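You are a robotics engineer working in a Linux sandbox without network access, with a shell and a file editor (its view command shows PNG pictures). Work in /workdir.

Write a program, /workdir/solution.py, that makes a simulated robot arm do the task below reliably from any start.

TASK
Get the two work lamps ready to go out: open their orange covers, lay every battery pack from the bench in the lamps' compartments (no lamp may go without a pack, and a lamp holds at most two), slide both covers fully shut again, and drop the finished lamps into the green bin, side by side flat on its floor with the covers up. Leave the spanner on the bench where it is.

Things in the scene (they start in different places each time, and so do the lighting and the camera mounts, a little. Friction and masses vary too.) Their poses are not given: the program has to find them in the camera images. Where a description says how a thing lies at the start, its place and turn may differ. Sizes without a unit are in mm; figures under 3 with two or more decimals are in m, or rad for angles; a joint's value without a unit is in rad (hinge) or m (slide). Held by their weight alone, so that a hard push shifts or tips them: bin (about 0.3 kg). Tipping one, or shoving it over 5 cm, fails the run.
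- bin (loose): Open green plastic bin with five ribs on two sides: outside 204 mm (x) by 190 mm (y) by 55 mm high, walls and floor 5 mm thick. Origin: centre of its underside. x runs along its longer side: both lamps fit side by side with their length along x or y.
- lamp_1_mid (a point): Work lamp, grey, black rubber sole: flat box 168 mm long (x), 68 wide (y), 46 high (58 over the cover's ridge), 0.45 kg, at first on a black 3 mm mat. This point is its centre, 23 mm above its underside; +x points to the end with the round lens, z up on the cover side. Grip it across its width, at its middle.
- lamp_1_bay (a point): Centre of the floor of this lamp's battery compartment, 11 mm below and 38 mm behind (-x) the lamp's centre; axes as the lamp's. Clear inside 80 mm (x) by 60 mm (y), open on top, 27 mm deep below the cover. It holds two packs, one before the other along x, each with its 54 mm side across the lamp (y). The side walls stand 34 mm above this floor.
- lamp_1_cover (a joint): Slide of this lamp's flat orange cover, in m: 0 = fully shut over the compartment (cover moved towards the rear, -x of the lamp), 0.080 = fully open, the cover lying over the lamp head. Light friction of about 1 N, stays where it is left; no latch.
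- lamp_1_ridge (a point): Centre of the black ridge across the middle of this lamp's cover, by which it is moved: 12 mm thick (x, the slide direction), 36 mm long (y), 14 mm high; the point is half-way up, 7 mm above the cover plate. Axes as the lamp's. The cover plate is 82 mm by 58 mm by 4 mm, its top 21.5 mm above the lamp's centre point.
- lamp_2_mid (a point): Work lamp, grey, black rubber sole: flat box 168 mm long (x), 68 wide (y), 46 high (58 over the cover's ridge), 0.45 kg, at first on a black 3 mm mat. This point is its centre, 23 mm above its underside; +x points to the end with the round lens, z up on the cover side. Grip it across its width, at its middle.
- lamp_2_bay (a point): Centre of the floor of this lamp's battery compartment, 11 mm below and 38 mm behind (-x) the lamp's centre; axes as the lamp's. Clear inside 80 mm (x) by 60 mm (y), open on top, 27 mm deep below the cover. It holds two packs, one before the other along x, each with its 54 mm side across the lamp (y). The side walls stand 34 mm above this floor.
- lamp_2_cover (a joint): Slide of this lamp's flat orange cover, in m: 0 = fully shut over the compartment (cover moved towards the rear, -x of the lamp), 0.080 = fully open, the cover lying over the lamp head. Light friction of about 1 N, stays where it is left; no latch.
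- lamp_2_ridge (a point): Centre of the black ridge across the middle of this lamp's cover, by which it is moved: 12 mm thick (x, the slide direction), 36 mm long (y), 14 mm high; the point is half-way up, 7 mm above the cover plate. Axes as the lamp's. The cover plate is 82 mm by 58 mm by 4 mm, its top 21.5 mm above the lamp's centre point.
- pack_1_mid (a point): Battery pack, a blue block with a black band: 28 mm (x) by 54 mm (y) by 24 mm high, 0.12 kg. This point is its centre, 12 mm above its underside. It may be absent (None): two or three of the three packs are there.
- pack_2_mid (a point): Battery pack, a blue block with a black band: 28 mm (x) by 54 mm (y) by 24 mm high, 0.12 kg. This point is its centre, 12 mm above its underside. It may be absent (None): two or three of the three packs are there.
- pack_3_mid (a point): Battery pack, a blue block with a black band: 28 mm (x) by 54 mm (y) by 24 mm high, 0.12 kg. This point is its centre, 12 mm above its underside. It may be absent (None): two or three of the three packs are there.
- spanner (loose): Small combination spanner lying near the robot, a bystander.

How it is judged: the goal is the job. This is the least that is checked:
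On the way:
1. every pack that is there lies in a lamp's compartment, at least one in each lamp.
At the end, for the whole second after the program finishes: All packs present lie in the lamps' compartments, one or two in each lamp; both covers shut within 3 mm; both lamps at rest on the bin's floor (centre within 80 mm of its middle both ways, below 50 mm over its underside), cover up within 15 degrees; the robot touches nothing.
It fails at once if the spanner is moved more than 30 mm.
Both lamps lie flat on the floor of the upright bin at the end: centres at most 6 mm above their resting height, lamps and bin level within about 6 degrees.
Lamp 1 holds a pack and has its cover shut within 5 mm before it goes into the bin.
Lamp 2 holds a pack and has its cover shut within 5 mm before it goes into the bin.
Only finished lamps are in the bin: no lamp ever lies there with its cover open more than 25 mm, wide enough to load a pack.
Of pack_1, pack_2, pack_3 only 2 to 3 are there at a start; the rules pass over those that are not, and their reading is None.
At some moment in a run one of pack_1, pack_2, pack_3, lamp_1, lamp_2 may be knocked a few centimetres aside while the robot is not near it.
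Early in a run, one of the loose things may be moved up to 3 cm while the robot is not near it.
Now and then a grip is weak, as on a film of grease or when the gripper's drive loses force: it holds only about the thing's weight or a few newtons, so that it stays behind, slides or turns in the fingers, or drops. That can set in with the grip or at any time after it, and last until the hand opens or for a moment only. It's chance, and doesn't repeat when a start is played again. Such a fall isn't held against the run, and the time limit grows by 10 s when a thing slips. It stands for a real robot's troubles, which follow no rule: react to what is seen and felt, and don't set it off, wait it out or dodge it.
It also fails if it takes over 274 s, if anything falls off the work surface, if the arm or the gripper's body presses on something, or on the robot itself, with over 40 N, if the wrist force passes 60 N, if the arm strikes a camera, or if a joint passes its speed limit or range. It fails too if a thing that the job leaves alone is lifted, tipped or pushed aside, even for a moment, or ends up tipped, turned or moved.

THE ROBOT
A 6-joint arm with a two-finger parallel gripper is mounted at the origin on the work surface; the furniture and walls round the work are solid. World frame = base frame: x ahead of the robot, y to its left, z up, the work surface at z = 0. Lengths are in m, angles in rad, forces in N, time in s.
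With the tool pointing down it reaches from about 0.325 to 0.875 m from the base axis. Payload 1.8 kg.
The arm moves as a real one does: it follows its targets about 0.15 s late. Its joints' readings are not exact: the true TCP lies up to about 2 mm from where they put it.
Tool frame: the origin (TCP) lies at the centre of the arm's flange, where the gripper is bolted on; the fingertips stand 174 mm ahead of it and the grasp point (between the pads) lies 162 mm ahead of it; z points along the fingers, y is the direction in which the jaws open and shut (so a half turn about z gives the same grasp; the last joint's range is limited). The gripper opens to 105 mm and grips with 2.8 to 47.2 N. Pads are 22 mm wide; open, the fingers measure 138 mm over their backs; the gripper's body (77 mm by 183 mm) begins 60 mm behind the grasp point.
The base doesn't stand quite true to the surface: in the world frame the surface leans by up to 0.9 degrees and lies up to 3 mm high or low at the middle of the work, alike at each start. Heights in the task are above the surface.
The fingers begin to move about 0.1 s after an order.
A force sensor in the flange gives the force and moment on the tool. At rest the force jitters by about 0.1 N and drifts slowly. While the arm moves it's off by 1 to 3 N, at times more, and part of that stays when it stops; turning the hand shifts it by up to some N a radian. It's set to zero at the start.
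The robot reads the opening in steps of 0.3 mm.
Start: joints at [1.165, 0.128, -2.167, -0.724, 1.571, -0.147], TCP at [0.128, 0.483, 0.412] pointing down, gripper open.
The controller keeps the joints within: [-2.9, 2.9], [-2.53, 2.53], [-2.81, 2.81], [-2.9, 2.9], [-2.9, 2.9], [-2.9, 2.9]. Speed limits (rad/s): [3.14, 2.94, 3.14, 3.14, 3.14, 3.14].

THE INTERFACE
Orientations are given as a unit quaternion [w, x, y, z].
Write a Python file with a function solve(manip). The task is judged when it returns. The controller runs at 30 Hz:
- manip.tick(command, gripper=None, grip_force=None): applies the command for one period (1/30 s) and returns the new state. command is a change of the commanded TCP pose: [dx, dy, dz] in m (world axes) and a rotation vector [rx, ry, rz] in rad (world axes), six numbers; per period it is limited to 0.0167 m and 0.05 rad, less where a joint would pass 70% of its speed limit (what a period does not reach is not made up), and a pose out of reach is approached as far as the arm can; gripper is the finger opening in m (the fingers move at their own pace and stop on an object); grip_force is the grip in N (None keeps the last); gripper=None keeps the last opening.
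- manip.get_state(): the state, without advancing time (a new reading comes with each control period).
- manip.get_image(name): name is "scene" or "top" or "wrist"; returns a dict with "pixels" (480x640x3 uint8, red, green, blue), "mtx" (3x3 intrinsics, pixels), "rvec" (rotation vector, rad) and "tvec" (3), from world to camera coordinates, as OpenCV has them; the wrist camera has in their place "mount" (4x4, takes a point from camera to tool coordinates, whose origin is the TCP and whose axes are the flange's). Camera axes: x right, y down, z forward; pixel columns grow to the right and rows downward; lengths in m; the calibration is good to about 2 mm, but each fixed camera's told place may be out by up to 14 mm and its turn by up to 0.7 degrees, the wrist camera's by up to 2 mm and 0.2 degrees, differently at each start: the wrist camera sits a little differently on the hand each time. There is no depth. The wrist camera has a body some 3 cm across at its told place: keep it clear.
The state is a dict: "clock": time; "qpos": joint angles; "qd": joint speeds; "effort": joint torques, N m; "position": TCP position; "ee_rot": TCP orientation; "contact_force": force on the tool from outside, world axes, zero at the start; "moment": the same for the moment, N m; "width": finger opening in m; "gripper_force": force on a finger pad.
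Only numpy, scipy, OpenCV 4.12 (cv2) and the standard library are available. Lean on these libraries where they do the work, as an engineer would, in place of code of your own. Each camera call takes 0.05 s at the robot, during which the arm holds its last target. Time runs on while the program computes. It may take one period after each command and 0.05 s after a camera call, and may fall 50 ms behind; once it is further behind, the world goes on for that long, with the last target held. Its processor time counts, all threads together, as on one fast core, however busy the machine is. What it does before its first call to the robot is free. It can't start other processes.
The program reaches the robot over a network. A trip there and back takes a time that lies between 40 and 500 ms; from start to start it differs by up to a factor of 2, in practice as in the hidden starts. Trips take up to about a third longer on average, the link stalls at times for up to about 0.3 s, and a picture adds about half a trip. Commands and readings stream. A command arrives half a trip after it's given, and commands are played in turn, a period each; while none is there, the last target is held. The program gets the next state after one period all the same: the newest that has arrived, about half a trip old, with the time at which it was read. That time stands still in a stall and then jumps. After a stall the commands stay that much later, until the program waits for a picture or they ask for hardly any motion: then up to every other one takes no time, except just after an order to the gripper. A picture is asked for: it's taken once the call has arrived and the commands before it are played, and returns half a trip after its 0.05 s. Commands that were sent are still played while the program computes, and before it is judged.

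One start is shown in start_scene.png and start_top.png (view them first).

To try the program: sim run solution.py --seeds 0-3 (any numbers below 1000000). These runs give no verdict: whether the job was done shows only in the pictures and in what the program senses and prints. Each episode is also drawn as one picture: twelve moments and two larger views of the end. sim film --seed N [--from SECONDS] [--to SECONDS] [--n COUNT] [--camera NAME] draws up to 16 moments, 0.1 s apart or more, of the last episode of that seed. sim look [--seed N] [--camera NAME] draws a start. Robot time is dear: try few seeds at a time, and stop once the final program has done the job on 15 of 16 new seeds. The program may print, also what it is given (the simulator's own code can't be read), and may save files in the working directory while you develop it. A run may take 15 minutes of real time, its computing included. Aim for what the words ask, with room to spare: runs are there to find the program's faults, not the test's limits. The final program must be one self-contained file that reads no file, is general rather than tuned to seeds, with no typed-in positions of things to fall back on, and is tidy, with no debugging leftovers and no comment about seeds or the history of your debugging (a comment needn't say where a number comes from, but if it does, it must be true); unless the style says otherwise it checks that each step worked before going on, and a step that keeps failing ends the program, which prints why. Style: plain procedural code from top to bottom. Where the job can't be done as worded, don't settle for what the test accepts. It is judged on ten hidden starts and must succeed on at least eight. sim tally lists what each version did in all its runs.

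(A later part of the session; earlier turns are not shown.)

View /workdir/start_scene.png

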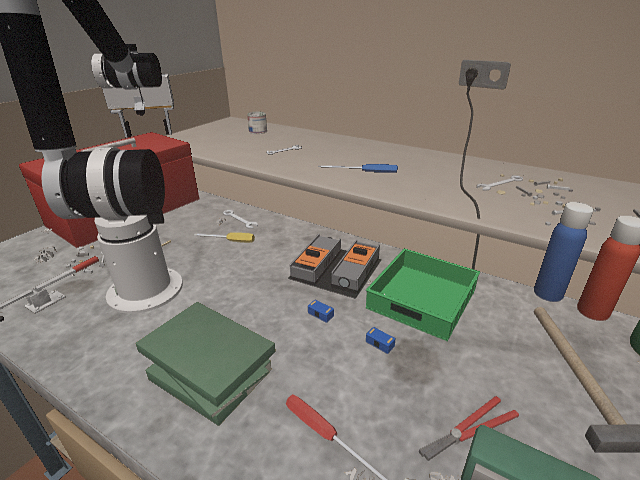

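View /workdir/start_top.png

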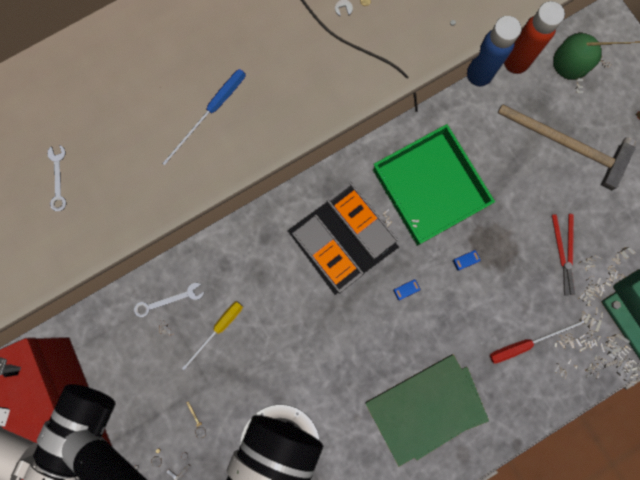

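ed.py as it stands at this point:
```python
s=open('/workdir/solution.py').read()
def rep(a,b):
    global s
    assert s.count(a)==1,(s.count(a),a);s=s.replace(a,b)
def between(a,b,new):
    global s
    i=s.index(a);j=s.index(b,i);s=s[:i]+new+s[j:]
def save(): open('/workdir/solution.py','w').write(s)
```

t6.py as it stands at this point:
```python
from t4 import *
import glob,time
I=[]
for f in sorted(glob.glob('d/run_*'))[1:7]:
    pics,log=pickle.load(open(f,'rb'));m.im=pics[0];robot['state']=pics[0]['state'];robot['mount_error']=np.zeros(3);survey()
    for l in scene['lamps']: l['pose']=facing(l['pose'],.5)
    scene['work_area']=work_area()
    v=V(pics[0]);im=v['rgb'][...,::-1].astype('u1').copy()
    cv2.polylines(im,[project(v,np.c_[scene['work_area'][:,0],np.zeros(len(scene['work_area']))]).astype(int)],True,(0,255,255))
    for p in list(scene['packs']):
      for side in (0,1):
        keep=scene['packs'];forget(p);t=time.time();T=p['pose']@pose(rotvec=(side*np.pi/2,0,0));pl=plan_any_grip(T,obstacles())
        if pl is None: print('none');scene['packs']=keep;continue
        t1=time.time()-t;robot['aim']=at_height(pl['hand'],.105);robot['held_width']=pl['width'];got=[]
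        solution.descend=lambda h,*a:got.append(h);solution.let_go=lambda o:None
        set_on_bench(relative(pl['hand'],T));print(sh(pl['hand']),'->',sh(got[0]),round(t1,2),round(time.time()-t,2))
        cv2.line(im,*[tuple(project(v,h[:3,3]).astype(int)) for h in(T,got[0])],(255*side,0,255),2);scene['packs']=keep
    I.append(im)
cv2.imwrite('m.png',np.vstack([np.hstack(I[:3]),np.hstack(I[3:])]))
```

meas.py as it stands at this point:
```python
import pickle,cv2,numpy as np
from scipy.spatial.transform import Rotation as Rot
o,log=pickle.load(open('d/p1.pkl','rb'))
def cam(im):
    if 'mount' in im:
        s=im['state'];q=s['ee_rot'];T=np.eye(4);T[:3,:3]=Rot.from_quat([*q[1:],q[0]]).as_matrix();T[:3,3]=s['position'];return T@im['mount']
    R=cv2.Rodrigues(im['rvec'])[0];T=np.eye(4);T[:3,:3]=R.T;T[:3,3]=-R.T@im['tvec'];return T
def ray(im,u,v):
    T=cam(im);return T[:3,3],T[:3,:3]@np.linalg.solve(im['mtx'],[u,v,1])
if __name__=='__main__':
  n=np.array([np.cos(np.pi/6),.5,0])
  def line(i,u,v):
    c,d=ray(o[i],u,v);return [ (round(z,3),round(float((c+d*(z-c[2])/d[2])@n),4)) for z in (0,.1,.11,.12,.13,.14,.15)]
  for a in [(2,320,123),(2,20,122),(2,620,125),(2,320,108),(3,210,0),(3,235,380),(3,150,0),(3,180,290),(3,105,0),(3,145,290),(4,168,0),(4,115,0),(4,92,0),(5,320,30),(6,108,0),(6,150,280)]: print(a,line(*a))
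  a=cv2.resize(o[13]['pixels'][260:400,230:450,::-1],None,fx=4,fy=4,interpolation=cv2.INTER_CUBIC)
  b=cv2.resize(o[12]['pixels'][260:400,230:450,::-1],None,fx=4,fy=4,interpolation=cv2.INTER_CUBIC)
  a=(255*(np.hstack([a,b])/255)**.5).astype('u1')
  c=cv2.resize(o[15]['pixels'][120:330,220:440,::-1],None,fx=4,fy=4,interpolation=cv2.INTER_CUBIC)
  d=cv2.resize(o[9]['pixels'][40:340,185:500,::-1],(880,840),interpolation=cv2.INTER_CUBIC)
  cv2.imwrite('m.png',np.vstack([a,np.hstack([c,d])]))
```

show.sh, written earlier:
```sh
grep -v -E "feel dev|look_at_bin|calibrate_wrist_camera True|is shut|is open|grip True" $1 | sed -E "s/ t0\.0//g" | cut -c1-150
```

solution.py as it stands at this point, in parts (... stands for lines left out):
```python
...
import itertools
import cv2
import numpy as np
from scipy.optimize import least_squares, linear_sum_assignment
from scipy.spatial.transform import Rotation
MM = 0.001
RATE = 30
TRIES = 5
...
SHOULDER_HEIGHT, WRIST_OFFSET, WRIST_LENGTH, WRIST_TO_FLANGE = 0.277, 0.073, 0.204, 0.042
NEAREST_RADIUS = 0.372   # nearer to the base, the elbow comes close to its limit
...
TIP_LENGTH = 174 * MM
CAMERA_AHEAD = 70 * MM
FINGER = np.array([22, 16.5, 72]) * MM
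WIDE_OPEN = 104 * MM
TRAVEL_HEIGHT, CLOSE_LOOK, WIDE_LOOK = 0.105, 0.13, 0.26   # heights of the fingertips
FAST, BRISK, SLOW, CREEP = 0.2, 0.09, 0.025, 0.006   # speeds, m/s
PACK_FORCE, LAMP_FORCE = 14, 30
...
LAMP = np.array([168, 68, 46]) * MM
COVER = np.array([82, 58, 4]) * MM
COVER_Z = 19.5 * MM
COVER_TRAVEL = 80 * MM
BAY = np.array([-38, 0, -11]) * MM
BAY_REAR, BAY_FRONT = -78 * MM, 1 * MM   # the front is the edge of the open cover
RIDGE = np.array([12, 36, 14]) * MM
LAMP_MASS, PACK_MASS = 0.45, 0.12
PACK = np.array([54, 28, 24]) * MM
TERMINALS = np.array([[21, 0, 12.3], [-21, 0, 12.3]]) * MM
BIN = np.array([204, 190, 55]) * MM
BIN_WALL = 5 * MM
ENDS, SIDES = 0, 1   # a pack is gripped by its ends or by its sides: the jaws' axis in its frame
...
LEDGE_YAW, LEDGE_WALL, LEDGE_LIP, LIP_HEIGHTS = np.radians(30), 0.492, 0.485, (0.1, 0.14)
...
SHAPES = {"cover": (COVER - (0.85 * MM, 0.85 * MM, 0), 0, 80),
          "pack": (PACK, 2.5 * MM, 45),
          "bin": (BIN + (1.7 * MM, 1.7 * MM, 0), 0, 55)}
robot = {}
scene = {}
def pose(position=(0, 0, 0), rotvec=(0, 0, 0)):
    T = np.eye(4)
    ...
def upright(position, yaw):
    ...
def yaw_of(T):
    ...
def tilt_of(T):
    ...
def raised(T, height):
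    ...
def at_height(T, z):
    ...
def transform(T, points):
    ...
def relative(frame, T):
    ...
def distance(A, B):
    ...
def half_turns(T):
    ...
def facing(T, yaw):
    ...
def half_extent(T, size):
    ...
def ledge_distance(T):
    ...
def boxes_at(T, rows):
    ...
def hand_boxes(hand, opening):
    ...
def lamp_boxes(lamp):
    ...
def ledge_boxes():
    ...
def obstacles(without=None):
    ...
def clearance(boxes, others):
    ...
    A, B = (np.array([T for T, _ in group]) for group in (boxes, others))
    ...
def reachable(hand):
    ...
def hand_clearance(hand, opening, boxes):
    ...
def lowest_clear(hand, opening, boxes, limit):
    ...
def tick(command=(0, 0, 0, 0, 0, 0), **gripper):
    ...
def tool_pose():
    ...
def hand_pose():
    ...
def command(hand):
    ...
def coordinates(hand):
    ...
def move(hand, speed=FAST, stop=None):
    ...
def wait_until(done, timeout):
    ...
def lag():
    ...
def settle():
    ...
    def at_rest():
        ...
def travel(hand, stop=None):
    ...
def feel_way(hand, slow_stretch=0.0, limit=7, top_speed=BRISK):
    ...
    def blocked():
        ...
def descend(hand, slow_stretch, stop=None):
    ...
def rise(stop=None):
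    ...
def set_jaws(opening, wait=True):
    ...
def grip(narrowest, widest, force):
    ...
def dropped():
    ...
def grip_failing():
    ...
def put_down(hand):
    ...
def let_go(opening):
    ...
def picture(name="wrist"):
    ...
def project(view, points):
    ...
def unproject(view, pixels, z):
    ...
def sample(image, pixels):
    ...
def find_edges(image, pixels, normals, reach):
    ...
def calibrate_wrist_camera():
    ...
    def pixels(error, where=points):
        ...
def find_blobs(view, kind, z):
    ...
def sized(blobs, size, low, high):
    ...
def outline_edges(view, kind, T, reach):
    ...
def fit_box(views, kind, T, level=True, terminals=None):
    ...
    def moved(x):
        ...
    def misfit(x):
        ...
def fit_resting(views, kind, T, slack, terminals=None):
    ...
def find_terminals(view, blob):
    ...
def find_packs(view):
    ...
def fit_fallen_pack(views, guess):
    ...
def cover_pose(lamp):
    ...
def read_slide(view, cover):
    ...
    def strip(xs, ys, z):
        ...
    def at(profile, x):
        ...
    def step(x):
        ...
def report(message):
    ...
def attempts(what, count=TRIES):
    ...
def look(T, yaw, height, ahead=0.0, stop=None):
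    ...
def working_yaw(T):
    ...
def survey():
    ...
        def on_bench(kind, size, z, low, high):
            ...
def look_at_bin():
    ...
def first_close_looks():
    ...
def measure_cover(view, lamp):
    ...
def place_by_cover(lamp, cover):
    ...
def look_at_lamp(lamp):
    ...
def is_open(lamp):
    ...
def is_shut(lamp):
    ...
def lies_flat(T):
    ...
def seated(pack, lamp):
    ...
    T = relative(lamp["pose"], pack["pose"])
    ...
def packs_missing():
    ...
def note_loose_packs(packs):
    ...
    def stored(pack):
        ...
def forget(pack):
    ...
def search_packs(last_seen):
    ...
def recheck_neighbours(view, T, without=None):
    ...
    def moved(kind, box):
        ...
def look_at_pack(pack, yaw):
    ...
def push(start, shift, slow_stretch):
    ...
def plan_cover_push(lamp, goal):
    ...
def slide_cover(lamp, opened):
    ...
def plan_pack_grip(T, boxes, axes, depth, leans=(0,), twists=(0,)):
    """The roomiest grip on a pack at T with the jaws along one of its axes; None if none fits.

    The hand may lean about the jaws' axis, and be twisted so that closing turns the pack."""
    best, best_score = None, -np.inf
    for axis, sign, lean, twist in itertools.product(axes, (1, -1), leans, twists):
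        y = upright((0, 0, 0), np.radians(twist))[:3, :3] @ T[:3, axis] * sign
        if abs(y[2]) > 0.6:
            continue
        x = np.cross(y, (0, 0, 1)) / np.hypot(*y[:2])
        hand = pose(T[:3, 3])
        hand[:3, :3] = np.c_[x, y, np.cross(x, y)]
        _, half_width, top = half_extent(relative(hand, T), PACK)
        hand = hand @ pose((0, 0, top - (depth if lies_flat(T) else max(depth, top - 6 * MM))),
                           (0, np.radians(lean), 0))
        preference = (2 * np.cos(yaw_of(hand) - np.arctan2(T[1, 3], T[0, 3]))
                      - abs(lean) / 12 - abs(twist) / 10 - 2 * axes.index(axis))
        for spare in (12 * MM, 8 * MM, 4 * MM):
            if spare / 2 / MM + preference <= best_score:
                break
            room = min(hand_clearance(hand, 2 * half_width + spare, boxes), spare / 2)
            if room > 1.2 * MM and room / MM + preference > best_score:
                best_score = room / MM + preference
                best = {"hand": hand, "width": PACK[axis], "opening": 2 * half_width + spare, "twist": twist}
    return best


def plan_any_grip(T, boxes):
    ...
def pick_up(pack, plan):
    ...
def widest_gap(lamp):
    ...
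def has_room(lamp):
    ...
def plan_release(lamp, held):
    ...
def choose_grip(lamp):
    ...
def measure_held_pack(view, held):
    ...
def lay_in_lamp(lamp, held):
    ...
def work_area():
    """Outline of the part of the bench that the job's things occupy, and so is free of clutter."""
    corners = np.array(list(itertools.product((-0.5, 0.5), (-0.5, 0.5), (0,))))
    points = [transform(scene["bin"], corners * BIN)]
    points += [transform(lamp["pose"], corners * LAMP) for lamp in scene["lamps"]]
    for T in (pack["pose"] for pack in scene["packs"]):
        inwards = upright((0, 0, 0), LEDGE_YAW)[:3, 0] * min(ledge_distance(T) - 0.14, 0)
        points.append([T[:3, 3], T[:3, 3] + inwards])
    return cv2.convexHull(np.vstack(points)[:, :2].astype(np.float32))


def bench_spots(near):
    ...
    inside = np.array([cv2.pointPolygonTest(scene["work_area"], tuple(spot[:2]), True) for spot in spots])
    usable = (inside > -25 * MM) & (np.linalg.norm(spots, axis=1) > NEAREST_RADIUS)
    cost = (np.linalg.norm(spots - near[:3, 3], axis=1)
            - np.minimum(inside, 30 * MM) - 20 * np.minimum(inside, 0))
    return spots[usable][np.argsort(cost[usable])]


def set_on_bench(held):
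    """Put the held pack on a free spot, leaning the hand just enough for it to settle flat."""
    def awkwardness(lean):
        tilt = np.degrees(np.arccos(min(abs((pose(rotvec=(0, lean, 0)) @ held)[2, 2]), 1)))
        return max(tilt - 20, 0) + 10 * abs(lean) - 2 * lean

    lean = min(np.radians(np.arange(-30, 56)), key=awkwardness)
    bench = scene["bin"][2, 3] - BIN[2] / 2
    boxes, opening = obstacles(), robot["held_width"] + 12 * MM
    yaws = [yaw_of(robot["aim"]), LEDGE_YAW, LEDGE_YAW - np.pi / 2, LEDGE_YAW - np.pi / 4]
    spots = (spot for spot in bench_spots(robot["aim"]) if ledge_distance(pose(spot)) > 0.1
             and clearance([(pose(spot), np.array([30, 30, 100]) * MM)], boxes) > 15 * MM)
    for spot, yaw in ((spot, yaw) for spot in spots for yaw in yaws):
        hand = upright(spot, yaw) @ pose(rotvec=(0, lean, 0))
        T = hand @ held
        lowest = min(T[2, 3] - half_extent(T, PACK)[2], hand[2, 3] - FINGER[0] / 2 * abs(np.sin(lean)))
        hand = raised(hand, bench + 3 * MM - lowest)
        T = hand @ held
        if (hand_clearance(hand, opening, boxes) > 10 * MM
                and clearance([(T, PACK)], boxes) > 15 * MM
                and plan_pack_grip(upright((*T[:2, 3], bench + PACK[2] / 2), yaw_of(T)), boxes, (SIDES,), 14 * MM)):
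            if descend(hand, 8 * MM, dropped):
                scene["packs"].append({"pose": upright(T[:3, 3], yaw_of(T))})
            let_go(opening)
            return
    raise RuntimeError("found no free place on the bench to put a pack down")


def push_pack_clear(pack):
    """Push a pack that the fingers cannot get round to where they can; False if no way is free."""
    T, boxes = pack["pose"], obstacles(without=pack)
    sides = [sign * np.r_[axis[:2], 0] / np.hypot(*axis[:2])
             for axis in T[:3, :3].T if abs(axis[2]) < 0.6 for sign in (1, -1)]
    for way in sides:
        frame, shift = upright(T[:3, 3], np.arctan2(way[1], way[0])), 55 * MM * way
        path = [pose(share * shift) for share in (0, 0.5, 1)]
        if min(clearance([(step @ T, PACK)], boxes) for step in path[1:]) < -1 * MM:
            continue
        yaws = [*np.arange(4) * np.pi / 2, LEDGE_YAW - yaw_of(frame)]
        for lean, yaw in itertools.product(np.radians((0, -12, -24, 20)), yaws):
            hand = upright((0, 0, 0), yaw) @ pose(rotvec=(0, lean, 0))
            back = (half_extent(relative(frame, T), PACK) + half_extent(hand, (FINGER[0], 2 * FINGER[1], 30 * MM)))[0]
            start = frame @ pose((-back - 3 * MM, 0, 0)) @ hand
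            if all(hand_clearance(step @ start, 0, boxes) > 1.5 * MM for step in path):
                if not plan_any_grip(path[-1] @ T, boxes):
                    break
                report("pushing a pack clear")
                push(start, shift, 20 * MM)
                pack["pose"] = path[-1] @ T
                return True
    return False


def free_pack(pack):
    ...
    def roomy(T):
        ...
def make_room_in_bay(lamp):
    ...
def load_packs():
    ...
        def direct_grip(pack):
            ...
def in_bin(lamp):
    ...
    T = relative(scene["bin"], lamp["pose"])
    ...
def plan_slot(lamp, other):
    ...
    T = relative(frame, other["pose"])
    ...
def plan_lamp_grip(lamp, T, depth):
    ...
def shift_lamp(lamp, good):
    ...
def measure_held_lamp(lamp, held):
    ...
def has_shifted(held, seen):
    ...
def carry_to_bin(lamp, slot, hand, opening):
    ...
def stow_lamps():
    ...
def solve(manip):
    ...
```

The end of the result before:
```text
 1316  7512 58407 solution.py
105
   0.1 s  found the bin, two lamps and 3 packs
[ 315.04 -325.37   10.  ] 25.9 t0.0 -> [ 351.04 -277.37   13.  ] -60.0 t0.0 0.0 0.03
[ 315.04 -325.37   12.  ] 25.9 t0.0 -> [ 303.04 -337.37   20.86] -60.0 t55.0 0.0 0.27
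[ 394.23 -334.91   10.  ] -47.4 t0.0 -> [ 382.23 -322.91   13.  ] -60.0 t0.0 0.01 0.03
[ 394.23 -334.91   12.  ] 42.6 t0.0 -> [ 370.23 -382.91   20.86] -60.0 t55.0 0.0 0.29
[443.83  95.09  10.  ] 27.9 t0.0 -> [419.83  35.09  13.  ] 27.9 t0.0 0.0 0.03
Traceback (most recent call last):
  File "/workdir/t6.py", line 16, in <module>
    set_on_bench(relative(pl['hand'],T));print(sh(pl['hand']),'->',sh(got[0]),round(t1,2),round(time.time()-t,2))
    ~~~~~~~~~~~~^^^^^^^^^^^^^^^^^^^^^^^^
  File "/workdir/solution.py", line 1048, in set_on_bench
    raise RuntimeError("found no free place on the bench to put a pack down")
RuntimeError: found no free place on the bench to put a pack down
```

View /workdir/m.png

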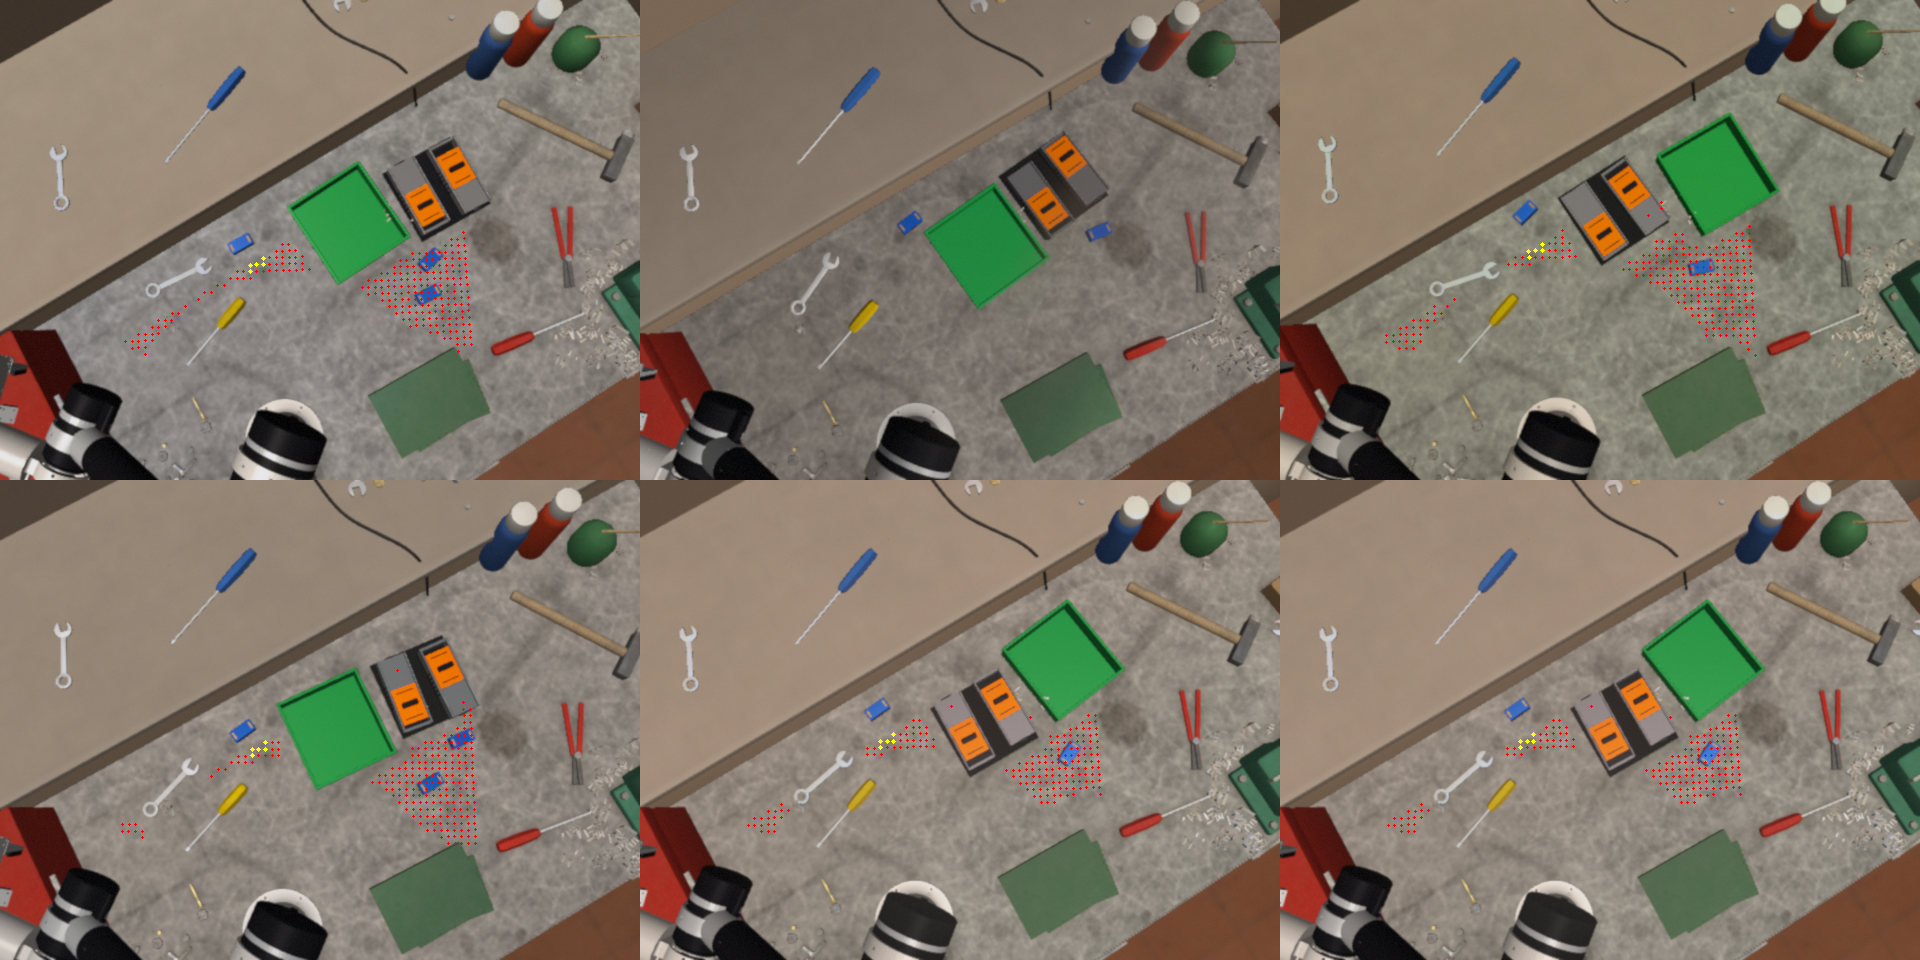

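```bash
cd /workdir; python3 - <<'E'
import sys;sys.path.insert(0,'/workdir')
from ed import *
between('def set_on_bench','def push_pack_clear','''def plan_set_down(held, lean, opening):
    """A hand pose with this lean that puts the held pack where it can be gripped by its sides."""
    bench, boxes = scene["bin"][2, 3] - BIN[2] / 2, obstacles()
    for spot in bench_spots(robot["aim"]):
        if ledge_distance(pose(spot)) < 0.1 or clearance([(pose(spot), (0.03, 0.03, 0.1))], boxes) < 15 * MM:
            continue
        for yaw in yaw_of(robot["aim"]), *(LEDGE_YAW - np.radians((0, 90, 45))):
            hand = upright(spot, yaw) @ pose(rotvec=(0, lean, 0))
            T = hand @ held
            lowest = min(T[2, 3] - half_extent(T, PACK)[2], -FINGER[0] / 2 * abs(np.sin(lean)))
            hand = raised(hand, bench + 3 * MM - lowest)
            flat = upright((*T[:2, 3], bench + PACK[2] / 2), yaw_of(T))
            if (hand_clearance(hand, opening, boxes) > 10 * MM and clearance([(hand @ held, PACK)], boxes) > 15 * MM
                    and plan_pack_grip(flat, boxes, (SIDES,), 14 * MM)):
                return hand
    return None


def set_on_bench(held):
    """Put the held pack on a free spot, leaning the hand just enough for it to settle flat."""
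    def awkwardness(lean):
        tilt = np.degrees(np.arccos(min(abs((pose(rotvec=(0, lean, 0)) @ held)[2, 2]), 1)))
        return max(tilt - 26, 0) + 10 * abs(lean) - 2 * lean

    opening = robot["held_width"] + 12 * MM
    for lean in min(np.radians(np.arange(-30, 56)), key=awkwardness), 0:
        hand = plan_set_down(held, lean, opening)
        if hand is not None:
            if descend(hand, 8 * MM, dropped):
                scene["packs"].append({"pose": upright((hand @ held)[:3, 3], yaw_of(hand @ held))})
            let_go(opening)
            return
    raise RuntimeError("found no free place on the bench to put a pack down")


''')
rep('''    best, best_score = None, -np.inf
''','''    best, best_score = None, -np.inf
    handy_lean = 0 if abs(T[2, 2]) > 0.5 else -24   # a head start for rolling a fallen pack over
''')
rep('- abs(lean) / 12','- abs(lean - handy_lean) / 12')
save()
E
python3 t6.py
```

View /workdir/m.png

```text
   0.1 s  found the bin, two lamps and 3 packs
[ 315.04 -325.37   10.  ] 25.9 t0.0 -> [ 351.04 -277.37   13.  ] -60.0 t0.0 0.0 0.03
[ 315.04 -325.37   12.  ] 25.9 t24.0 -> [ 315.04 -325.37   19.92] 25.9 t40.0 0.0 0.05
[ 394.23 -334.91   10.  ] -47.4 t0.0 -> [ 382.23 -322.91   13.  ] -60.0 t0.0 0.01 0.03
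[ 394.23 -334.91   12.  ] 42.6 t34.0 -> [ 370.23 -322.91   19.92] 30.0 t30.0 0.0 0.03
[443.83  95.09  10.  ] 27.9 t0.0 -> [419.83  35.09  13.  ] 27.9 t0.0 0.0 0.03
[443.83  95.09  12.  ] 27.9 t24.0 -> [419.83  35.09  19.92] -60.0 t40.0 0.0 0.03
   0.2 s  found the bin, two lamps and 2 packs
[ 453.02 -437.23   10.  ] 20.8 t0.0 -> [ 477.02 -437.23   13.  ] -15.0 t0.0 0.0 0.05
[ 453.02 -437.23   12.  ] 20.8 t24.0 -> [ 489.02 -425.23   19.92] -60.0 t40.0 0.0 0.04
[479.5   -5.57  10.  ] -143.4 t12.0 -> [ 515.5  -425.57   15.69] -143.4 t0.0 0.01 0.12
[479.5   -5.57  12.  ] 36.6 t0.0 -> [ 515.5  -425.57   17.  ] 36.6 t0.0 0.01 0.25
   0.2 s  found the bin, two lamps and 2 packs
[ 351.47 -305.45   10.  ] 11.8 t0.0 -> [ 375.47 -293.45   13.  ] 11.8 t0.0 0.0 0.03
[ 351.47 -305.45   12.  ] 11.8 t24.0 -> [ 375.47 -221.45   19.92] -60.0 t40.0 0.0 0.08
[480.93  80.5   10.  ] 44.7 t24.0 -> [432.93   8.5   17.83] -60.0 t0.0 0.01 0.04
[480.93  80.5   12.  ] 44.7 t24.0 -> [ 384.93 -219.5    19.92] -60.0 t40.0 0.01 0.13
   0.2 s  found the bin, two lamps and 3 packs
[ 318.5  -320.39   10.  ] 30.2 t0.0 -> [ 354.5  -308.39   13.  ] 30.2 t0.0 0.0 0.03
[ 318.5  -320.39   12.  ] 30.2 t24.0 -> [ 342.5  -320.39   19.92] -60.0 t40.0 0.0 0.05
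[ 416.31 -390.83   10.  ] 24.7 t0.0 -> [ 404.31 -366.83   13.  ] 24.7 t0.0 0.0 0.04
[ 416.31 -390.83   12.  ] 24.7 t24.0 -> [ 428.31 -402.83   19.92] -60.0 t40.0 0.0 0.16
[435.65  95.79  10.  ] 37.2 t0.0 -> [411.65  47.79  13.  ] 37.2 t0.0 0.0 0.03
[435.65  95.79  12.  ] 37.2 t24.0 -> [387.65  83.79  19.92] -60.0 t40.0 0.0 0.15
   0.2 s  found the bin, two lamps and 2 packs
[ 354.45 -350.52   10.  ] -127.3 t0.0 -> [ 378.45 -326.52   13.  ] 30.0 t0.0 0.0 0.07
[ 354.45 -350.52   12.  ] -127.3 t24.0 -> [ 378.45 -338.52   19.92] -127.3 t40.0 0.0 0.04
[467.88  80.81  10.  ] 34.9 t12.0 -> [431.88  20.81  15.69] 34.9 t0.0 0.0 0.03
[467.88  80.81  12.  ] 34.9 t24.0 -> [419.88  32.81  19.92] -60.0 t40.0 0.01 0.04
   0.2 s  found the bin, two lamps and 2 packs
[ 354.45 -350.52   10.  ] -127.3 t0.0 -> [ 378.45 -326.52   13.  ] 30.0 t0.0 0.0 0.03
[ 354.45 -350.52   12.  ] -127.3 t24.0 -> [ 378.45 -338.52   19.92] -127.3 t40.0 0.0 0.04
[467.88  80.81  10.  ] 34.9 t12.0 -> [431.88  20.81  15.69] 34.9 t0.0 0.0 0.03
[467.88  80.81  12.  ] 34.9 t24.0 -> [419.88  32.81  19.92] -60.0 t40.0 0.0 0.04
```

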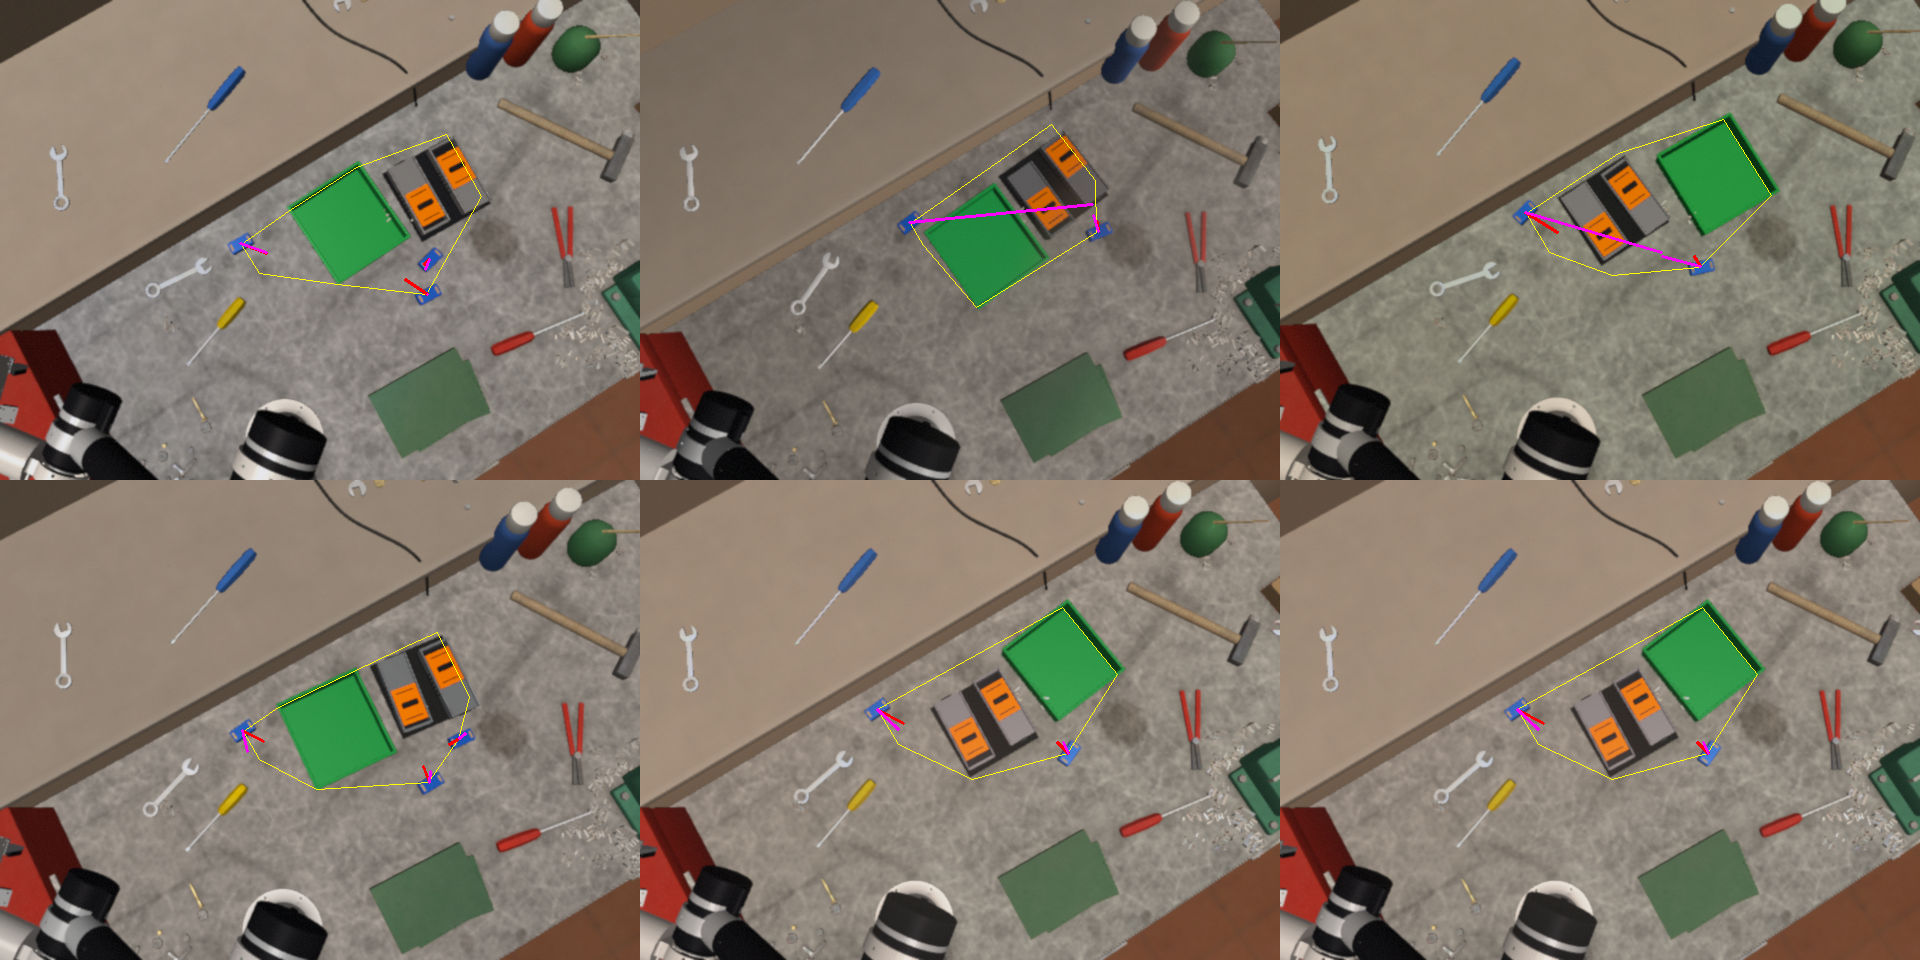

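```bash
cd /workdir; python3 - <<'E'
from meas import *
for name,(u,v),y in(('left',(260,237.5),-.535),('left2',(260,237.5),-.55),('lens',(276,256),-.55),('lens',(276,256),-.56),('bodycorner',(333,273),-.55-.0915),('bodycorner+x',(373,264),-.55-.0915),('top',(333,193),-.55-.0915),('top+x',(378,184),-.55-.0915)):
    c,d=ray(o[15],u,v);p=c+d*(y-c[1])/d[1];print(name,((p-[.2,-.55,.451-.174])*1e3).round())
import sys;from ed import *
rep('''    for T in (pack["pose"] for pack in scene["packs"]):
        inwards = upright((0, 0, 0), LEDGE_YAW)[:3, 0] * min(ledge_distance(T) - 0.14, 0)
        points.append([T[:3, 3], T[:3, 3] + inwards])
''','''    inwards = -upright((0, 0, 0), LEDGE_YAW)[:3, 0]
    points += [outline + 0.07 * inwards for outline in points]
    for T in (pack["pose"] for pack in scene["packs"]):
        points.append([T[:3, 3], T[:3, 3] + inwards * max(0.14 - ledge_distance(T), 0)])
''')
rep("Outline of the part of the bench that the job's things occupy, and so is free of clutter.","Outline of the bench round the job's things and just before them, taken as free of clutter.")
save()
E
cat > drop.py <<'E'
# development only: open the jaws at random moments of a carry to exercise the recoveries
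exec(open('/workdir/dev.py').read())
import random
_t=Spy.tick
PLAN={'pack':[1,3],'lamp':[]}
exec(open('/workdir/dropcfg.py').read())
st={'n':{'pack':0,'lamp':0},'hold':False,'fire':0,'armed':None}
def tick_(s,c,**k):
    if k.get('gripper')==0.0 and k.get('grip_force') in(PACK_FORCE,LAMP_FORCE):
        kind='pack' if k['grip_force']==PACK_FORCE else 'lamp';st['n'][kind]+=1
        st['armed']=kind if st['n'][kind] in PLAN[kind] else None;st['p0']=robot['aim'][:2,3].copy();st['d']=random.uniform(*DIST[kind]);st['wait']=None
    elif k.get('gripper'): st['armed']=None;st['fire']=0
    if st['armed'] and WHEN(st):
        report(f"*** forced drop at {sh(hand_pose())}");st['armed']=None;st['fire']=7;k={'gripper':robot['held_width']+.006}
    elif st['fire']:
        st['fire']-=1
        if not st['fire']:k={'gripper':0.0}
    return _t(s,c,**k)
Spy.tick=tick_
E
cat > dropcfg.py <<'E'
PLAN={'pack':[1,3],'lamp':[1]}
DIST={'pack':(.0,.06),'lamp':(.0,.2)}
def WHEN(st):
    p=robot['aim']
    if st['armed']=='lamp': return p[2,3]>.09 and np.linalg.norm(p[:2,3]-st['p0'])>st['d']
    return min(clearance([(at_height(p,.03),(.001,.001,.001))],[b]) for b in [(scene['bin'],BIN)]+[(l['pose'],LAMP) for l in scene['lamps']])<st['d']-.035 and p[2,3]>.08
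E
time sim run drop.py --seeds 0,3,4,5 > o3.txt; sh show.sh o3.txt
```

```text
left [-59.  15.  88.]
left2 [-63.   0.  96.]
lens [-48.   0.  70.]
lens [-51. -10.  76.]
bodycorner [-29. -92.  97.]
bodycorner+x [ 12. -92.  93.]
top [-29. -92. 171.]
top+x [ 12. -92. 171.]
seed 0: ran (192.4 s, 1.94 s of it while the program computed)
  peaks (forces smoothed over 0.04 s; joint_speed as a share of its limit): {'wrist_N': 9.14, 'joint_speed': 0.5}
  printed:
       0.2 s  found the bin, two lamps and 3 packs
       7.5 s      [4] look_at_lamp lamp 1 [ 511.2 -263.4   25. ] y20.8 s=9.2 []
      10.3 s      [6] look_at_lamp lamp 2 [ 544.9 -362.9   24.3] y-155.2 s=14.0 []
      10.7 s      [7] look_at_lamp lamp 2 [ 544.8 -362.9   24.2] y-155.2 s=14.0 []
      17.2 s      [8] look_at_lamp lamp 2 [ 543.  -363.9   24.9] y-155.1 s=79.0 []
      18.9 s      [9] look_at_lamp lamp 1 [ 511.6 -263.4   25.5] y20.8 s=9.2 []
      25.6 s      [10] look_at_lamp lamp 1 [ 511.6 -263.5   24.2] y20.8 s=80.0 []
      28.4 s      [11] look_at_pack True [ 313.2 -322.2   10.9] y-59.3 q1.00 True
      34.1 s  *** forced drop at [ 345.7 -303.1  107. ] y-61.4 t0.2
      34.7 s  the pack fell on the way
      37.5 s      [12] look_at_lamp lamp 1 [ 511.5 -263.7   24.2] y20.9 s=80.0 []
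      37.5 s  lamp 1 holds 0
      40.3 s      [13] look_at_pack True [ 411.8 -392.5   10.3] y-64.8 q1.00 True
      47.1 s      [14] measure_held_pack [0.2 0.1 1.8] y0.0 exp [ 0. -0.  2.] y-0.0
      54.8 s      [15] look_at_lamp lamp 1 [ 511.5 -263.7   24.1] y20.9 s=80.0 ['[-36.5  -0.   -0.1] y90.0']
      54.8 s  lamp 1 holds 1
      59.0 s      [17] look_at_pack True [ 488.2 -215.7   11.3] y24.3 t90.0 q1.00 False
      64.7 s  moving a pack to where it can be gripped better
      76.4 s      [18] look_at_pack True [ 320.9 -302.9   11.1] y24.6 q1.00 True
      84.1 s      [19] measure_held_pack [-0.2  0.   1.5] y0.1 exp [0. 0. 2.] y0.0
      92.0 s      [20] look_at_lamp lamp 2 [ 542.9 -364.2   24.9] y-155.2 s=79.0 ['[-36.3  -1.2  -1.7] y-90.0']
      92.0 s  lamp 2 holds 1
      93.8 s      [21] look_at_lamp lamp 1 [ 510.8 -263.5   24.1] y20.8 s=80.0 ['[-62.6   2.9   0.2] y90.3']
      96.3 s      [22] look_at_pack True [426.4  94.1   8.9] y126.7 q1.00 True
     102.0 s  moving a pack to where it can be gripped better
     111.2 s      [23] look_at_pack True [413.7  47.5  10.4] y29.4 q1.00 True
     118.5 s      [24] measure_held_pack [-0.2  0.  -4.5] y0.1 exp [ 0. -0. -4.] y-0.0
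     126.0 s      [25] look_at_lamp lamp 1 [ 510.6 -263.6   23.9] y20.7 s=80.0 ['[-62.5   2.9   0.3] y90.0', '[-21.6   2.2  -0.1] y-88.1']
     126.0 s  lamp 1 holds 2
     126.5 s      [26] look_at_lamp lamp 1 [ 509.9 -263.2   23.9] y20.7 s=80.0 ['[-62.4   2.9   0.3] y90.1', '[-21.6   2.2  -0.4] y-88.1']
     133.4 s      [27] look_at_lamp lamp 1 [ 507.3 -264.5   24.3] y20.7 s=0.8 ['[-62.4   2.9   0.3] y90.1', '[-21.6   2.2  -0.4] y-88.1']
     135.1 s      [28] look_at_lamp lamp 2 [ 543.2 -364.1   25.1] y-155.1 s=79.0 ['[-36.3  -1.1  -1.7] y-90.2']
     141.6 s      [29] look_at_lamp lamp 2 [ 543.3 -364.3   24. ] y-155.2 s=0.0 ['[-36.3  -1.1  -1.7] y-90.2']
     146.0 s      [31] look_at_lamp lamp 2 [ 543.3 -364.    22.9] y-155.2 s=0.2 ['[-36.3  -1.1  -1.7] y-90.2']
     147.5 s      [32] look_at_lamp lamp 1 [ 508.3 -264.    24.7] y20.7 s=0.0 ['[-62.4   2.9   0.3] y90.1', '[-21.6   2.2  -0.4] y-88.1']
     151.6 s  lamp 1 slipped as it was lifted
     157.1 s      [34] look_at_lamp lamp 2 [ 543.5 -364.1   23.9] y-155.2 s=0.2 ['[-36.3  -1.1  -1.7] y-90.2']
     158.7 s      [35] look_at_lamp lamp 1 [ 508.  -263.8   24.7] y20.6 s=0.0 ['[-62.4   2.9   0.3] y90.1', '[-21.6   2.2  -0.4] y-88.1']
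     164.3 s      [36] measure_held_lamp [14.   0.1 -2. ] y-0.1 t0.6 exp [14.6  0.  -1. ] y0.0
     166.0 s      [37] measure_held_lamp [14.   0.1 -2. ] y-0.1 t0.5 exp [14.6  0.  -1. ] y0.0
     173.7 s      [39] look_at_lamp lamp 1 [413.8 -80.7  27. ] y25.2 s=0.8 ['[-62.4   2.9   0.3] y90.1', '[-21.6   2.2  -0.4] y-88.1']
     175.9 s      [40] look_at_lamp lamp 2 [ 543.5 -364.    23.9] y-155.2 s=0.2 ['[-36.3  -1.1  -1.7] y-90.2']
     181.3 s      [41] measure_held_lamp [ -6.7   0.1 -10.7] y-179.9 t0.3 exp [ -7.6   0.  -10. ] y-180.0
     183.2 s      [42] measure_held_lamp [ -6.7   0.1 -10.7] y-179.9 t0.3 exp [ -7.6   0.  -10. ] y-180.0
     189.5 s      [44] look_at_lamp lamp 2 [ 448.5 -149.8   25.6] y-154.7 s=0.2 ['[-36.3  -1.1  -1.7] y-90.2']
     190.8 s      [45] look_at_lamp lamp 1 [413.9 -80.5  27.2] y25.2 s=0.8 ['[-62.4   2.9   0.3] y90.1', '[-21.6   2.2  -0.4] y-88.1']
     190.8 s  done: both lamps lie in the bin, loaded and shut
    /workdir/d/run_221056585.pkl
    q [-1.05, -0.2, -2.71, -2.25, 1.45, -1.47] [1.17, 1.07, -1.67, 0.21, 1.7, 0.98]
seed 3: ran (178.92 s, 1.52 s of it while the program computed)
  peaks (forces smoothed over 0.04 s; joint_speed as a share of its limit): {'wrist_N': 8.28, 'joint_speed': 0.59}
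  printed:
       0.2 s  found the bin, two lamps and 2 packs
       8.1 s      [4] look_at_lamp lamp 1 [ 535.2 -298.1   25.2] y28.5 s=21.0 []
      11.2 s      [6] look_at_lamp lamp 2 [ 597.7 -385.7   23.6] y-145.4 s=16.2 []
      11.7 s      [7] look_at_lamp lamp 2 [ 597.7 -385.6   23.5] y-145.4 s=16.2 []
      18.2 s      [8] look_at_lamp lamp 2 [ 596.1 -386.7   24.4] y-145.3 s=79.0 []
      20.0 s      [9] look_at_lamp lamp 1 [ 535.  -298.1   24.8] y28.5 s=21.2 []
      26.1 s      [10] look_at_lamp lamp 1 [ 534.9 -298.1   24. ] y28.5 s=80.0 []
      28.9 s      [11] look_at_pack True [ 370.9 -391.7   11. ] y-61.1 q1.00 True
      35.6 s      [12] measure_held_pack [ 0.2 -0.   0.9] y-0.0 exp [0. 0. 2.] y0.0
      43.4 s      [13] look_at_lamp lamp 1 [ 531.9 -288.8   23.8] y28.1 s=80.0 ['[-36.7   0.9  -0.8] y90.1']
      43.4 s  lamp 1 holds 1
      45.8 s      [14] look_at_pack True [493.7 -10.4   9.4] y86.8 q1.00 True
      51.9 s  moving a pack to where it can be gripped better
      61.0 s      [15] look_at_pack True [ 289.8 -251.4   10.5] y-58.9 q1.00 True
      66.2 s  *** forced drop at [ 306.7 -262.5  106.6] y-59.1 t0.3
      66.8 s  the pack fell on the way
      71.3 s      [17] look_at_lamp lamp 2 [ 581.9 -343.8   25.2] y-150.1 s=78.8 []
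      71.3 s  lamp 2 holds 0
      75.0 s      [19] look_at_pack True [ 387.  -384.3   11.4] y55.1 t90.0 q0.97 False
      81.0 s  moving a pack to where it can be gripped better
      93.4 s      [21] look_at_pack True [ 377.  -363.7   10.7] y30.6 q0.96 False
     101.2 s      [22] measure_held_pack [-0.2 -0.   1.2] y0.0 exp [0. 0. 2.] y0.0
     109.1 s      [23] look_at_lamp lamp 2 [ 581.8 -343.8   24.9] y-150.1 s=79.0 ['[-35.6  -0.4  -6. ] y-90.0']
     109.1 s  lamp 2 holds 1
     109.6 s      [24] look_at_lamp lamp 2 [ 581.7 -343.9   24.9] y-150.0 s=78.8 ['[-35.7  -0.3  -6.1] y-90.0']
     116.4 s      [25] look_at_lamp lamp 2 [ 582.2 -343.8   23.3] y-150.2 s=0.0 ['[-35.7  -0.3  -6.1] y-90.0']
     117.9 s      [26] look_at_lamp lamp 1 [ 532.6 -288.7   24.4] y28.1 s=80.0 ['[-36.7   1.   -0.5] y90.0']
     125.2 s      [27] look_at_lamp lamp 1 [ 530.4 -289.7   23.8] y28.1 s=0.5 ['[-36.7   1.   -0.5] y90.0']
     129.0 s      [29] look_at_lamp lamp 2 [ 582.  -343.7   22.4] y-150.2 s=0.0 ['[-35.7  -0.3  -6.1] y-90.0']
     130.6 s      [30] look_at_lamp lamp 1 [ 530.5 -289.7   24. ] y28.1 s=0.5 ['[-36.7   1.   -0.5] y90.0']
     130.6 s  moving lamp 2 aside
     141.8 s      [32] look_at_lamp lamp 2 [ 597.9 -368.9   22.4] y-150.2 s=0.2 ['[-35.7  -0.3  -6.1] y-90.0']
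     143.5 s      [33] look_at_lamp lamp 1 [ 530.7 -289.5   24.3] y28.2 s=0.5 ['[-36.7   1.   -0.5] y90.0']
     149.5 s      [34] measure_held_lamp [ 7.8  0.  -1.6] y-0.1 t0.7 exp [ 7.7  0.  -1. ] y-0.0
     151.3 s      [35] measure_held_lamp [ 7.8  0.1 -1.6] y-0.1 t0.6 exp [ 7.7  0.  -1. ] y-0.0
     159.1 s      [37] look_at_lamp lamp 1 [ 391.5 -150.4   26.8] y36.2 s=0.5 ['[-36.7   1.   -0.5] y90.0']
     161.5 s      [38] look_at_lamp lamp 2 [ 597.9 -369.3   23.7] y-150.2 s=0.2 ['[-35.7  -0.3  -6.1] y-90.0']
     167.4 s      [39] measure_held_lamp [ -6.6   0.1 -11.1] y-179.9 t0.4 exp [ -7.5   0.  -10. ] y-180.0
     169.3 s      [40] measure_held_lamp [ -6.6   0.1 -11. ] y-179.9 t0.5 exp [ -7.5   0.  -10. ] y-180.0
     175.8 s      [42] look_at_lamp lamp 2 [ 439.8 -213.8   26.1] y-143.3 s=0.2 ['[-35.7  -0.3  -6.1] y-90.0']
     177.3 s      [43] look_at_lamp lamp 1 [ 391.8 -150.2   27. ] y36.2 s=0.2 ['[-36.7   1.   -0.5] y90.0']
     177.3 s  done: both lamps lie in the bin, loaded and shut
    /workdir/d/run_221045095.pkl
    q [-1.01, -0.2, -2.71, -2.51, 1.57, -1.54] [1.17, 1.25, -1.5, 0.06, 1.72, 0.56]
seed 4: ran (138.37 s, 1.57 s of it while the program computed)
  peaks (forces smoothed over 0.04 s; joint_speed as a share of its limit): {'wrist_N': 12.46, 'joint_speed': 0.53}
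  printed:
       0.1 s  found the bin, two lamps and 2 packs
       9.3 s      [4] look_at_lamp lamp 1 [467.3 -47.8  25.8] y35.2 s=5.8 []
      11.7 s      [6] look_at_lamp lamp 2 [ 524.9 -134.3   24.8] y-146.2 s=17.0 []
      12.0 s      [7] look_at_lamp lamp 2 [ 524.9 -134.3   24.8] y-146.2 s=17.0 []
      18.3 s      [8] look_at_lamp lamp 2 [ 522.5 -135.9   25.8] y-146.2 s=78.8 []
      19.9 s      [9] look_at_lamp lamp 1 [467.7 -47.4  26. ] y35.3 s=5.5 []
      27.4 s      [10] look_at_lamp lamp 1 [466.9 -47.9  25.2] y35.2 s=80.0 []
      30.1 s      [11] look_at_pack True [ 427.  -444.     9.3] y-52.6 q1.00 True
      35.6 s  *** forced drop at [ 425.7 -432.   105. ] y-53.0 t0.1
      36.2 s  the pack fell on the way
      39.1 s      [12] look_at_lamp lamp 1 [467.2 -47.7  25.1] y35.3 s=79.8 []
      39.1 s  lamp 1 holds 0
      45.4 s      [15] look_at_pack True [ 381.8 -228.2   10. ] y-59.8 q1.00 True
      52.0 s      [16] measure_held_pack [-0.8  0.1  2.5] y0.1 exp [ 0. -0.  2.] y-0.0
      59.7 s      [17] look_at_lamp lamp 1 [467.1 -47.9  25.1] y35.2 s=79.8 ['[-36.4  -0.2  -1. ] y90.0']
      59.7 s  lamp 1 holds 1
      63.6 s      [19] look_at_pack True [ 387.1 -388.4   11.2] y137.9 t90.0 q1.00 False
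      69.4 s  moving a pack to where it can be gripped better
      80.4 s      [20] look_at_pack True [ 437.  -488.5    8.9] y30.1 q1.00 True
      84.7 s  the grip on the pack did not hold
      87.2 s      [21] look_at_pack True [ 436.8 -488.6    8.9] y30.2 q1.00 True
      94.7 s      [22] measure_held_pack [ 0.8  0.1 -3. ] y89.9 exp [ 0.  0. -4.] y90.0
      99.6 s      [23] look_at_lamp lamp 2 [ 523.2 -136.7   25.6] y-146.9 s=78.8 ['[-36.4   1.9  -2.3] y-89.4']
      99.6 s  lamp 2 holds 1
     100.1 s      [24] look_at_lamp lamp 2 [ 523.4 -136.7   25.7] y-147.1 s=78.8 []
     106.5 s      [25] look_at_lamp lamp 2 [ 523.6 -136.2   24.5] y-146.9 s=0.2 []
     108.0 s      [26] look_at_lamp lamp 1 [467.4 -47.5  24.9] y35.3 s=79.8 ['[-36.5  -0.2  -0.6] y89.9']
     117.5 s      [27] look_at_lamp lamp 1 [465.4 -48.2  24.9] y34.6 s=0.8 ['[-36.5  -0.2  -0.6] y89.9']
     121.9 s      [29] look_at_lamp lamp 1 [465.6 -47.9  25. ] y34.7 s=0.8 ['[-36.5  -0.2  -0.6] y89.9']
     123.3 s      [30] look_at_lamp lamp 2 [ 523.7 -136.7   24.3] y-146.9 s=0.0 []
     128.8 s      [31] measure_held_lamp [ 1.1  0.  -2. ] y-179.9 t0.5 exp [ 0.  0. -1.] y-180.0
     129.3 s  *** forced drop at [ 520.7 -152.6  106.2] y32.9 t0.1
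     129.8 s  lamp 2 fell on the way
     136.9 s  stopping: could not measure lamp 2 in 5 tries
    /workdir/d/run_221022600.pkl
    q [-1.08, -0.2, -2.63, -1.89, 1.57, -1.94] [1.17, 1.07, -0.93, 0.37, 1.96, 0.85]
seed 5: ran (82.89 s, 1.26 s of it while the program computed)
  peaks (forces smoothed over 0.04 s; joint_speed as a share of its limit): {'wrist_N': 6.81, 'joint_speed': 0.56}
  printed:
       0.1 s  found the bin, two lamps and 2 packs
       8.1 s      [4] look_at_lamp lamp 1 [ 499.4 -317.1   25.7] y26.7 s=17.5 []
      11.0 s      [6] look_at_lamp lamp 2 [ 541.1 -413.9   25.3] y-152.4 s=11.0 []
      11.4 s      [7] look_at_lamp lamp 2 [ 541.1 -413.9   25.3] y-152.4 s=11.0 []
      18.1 s      [8] look_at_lamp lamp 2 [ 539.5 -415.    25.9] y-152.4 s=78.8 []
      19.9 s      [9] look_at_lamp lamp 1 [ 499.5 -317.2   26.2] y26.7 s=17.5 []
      26.1 s      [10] look_at_lamp lamp 1 [ 499.9 -316.9   25.2] y26.6 s=79.5 []
      29.2 s      [11] look_at_pack True [ 377.3 -438.3   10.1] y-70.1 q0.98 True
      36.3 s      [12] measure_held_pack [0.7 0.  2.3] y0.1 exp [ 0. -0.  2.] y-0.0
      44.4 s      [13] look_at_lamp lamp 1 [ 499.9 -317.    25.6] y26.6 s=79.5 ['[-36.    1.   -1.6] y89.9']
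      44.4 s  lamp 1 holds 1
      49.0 s      [14] look_at_pack True [474.1  23.4   9.5] y130.3 q1.00 True
      54.5 s  moving a pack to where it can be gripped better
      65.6 s      [15] look_at_pack True [ 306.4 -229.3   10.1] y-60.8 q0.89 True
      71.0 s  *** forced drop at [ 347.6 -271.4  107.8] y-61.7 t0.4
      72.2 s  the pack fell on the way
      76.3 s      [18] look_at_lamp lamp 2 [ 557.5 -454.2   25. ] y-147.5 s=79.2 []
      76.3 s  lamp 2 holds 0
      79.7 s      [20] look_at_pack True [ 440.9 -348.8   25.2] y116.9 t90.0 q0.84 False
      81.3 s      [21] look_at_lamp lamp 1 [ 499.5 -317.1   25.4] y26.9 s=79.5 ['[-30.4   0.8  -1.5] y86.6']
      81.3 s  stopping: a pack lies where the fingers can neither grip nor push it
    /workdir/d/run_220981881.pkl
    q [-0.99, -0.2, -2.71, -2.04, 1.57, -1.42] [1.17, 0.97, -1.59, -0.72, 1.73, 2.42]
seed 0 drawn, picture: /workdir/pics/film_17_0.png
seed 3 drawn, picture: /workdir/pics/film_17_3.png
seed 4 drawn, picture: /workdir/pics/film_17_4.png
seed 5 drawn, picture: /workdir/pics/film_17_5.png
4 run

real	2m16.985s
user	0m0.023s
sys	0m0.005s
```

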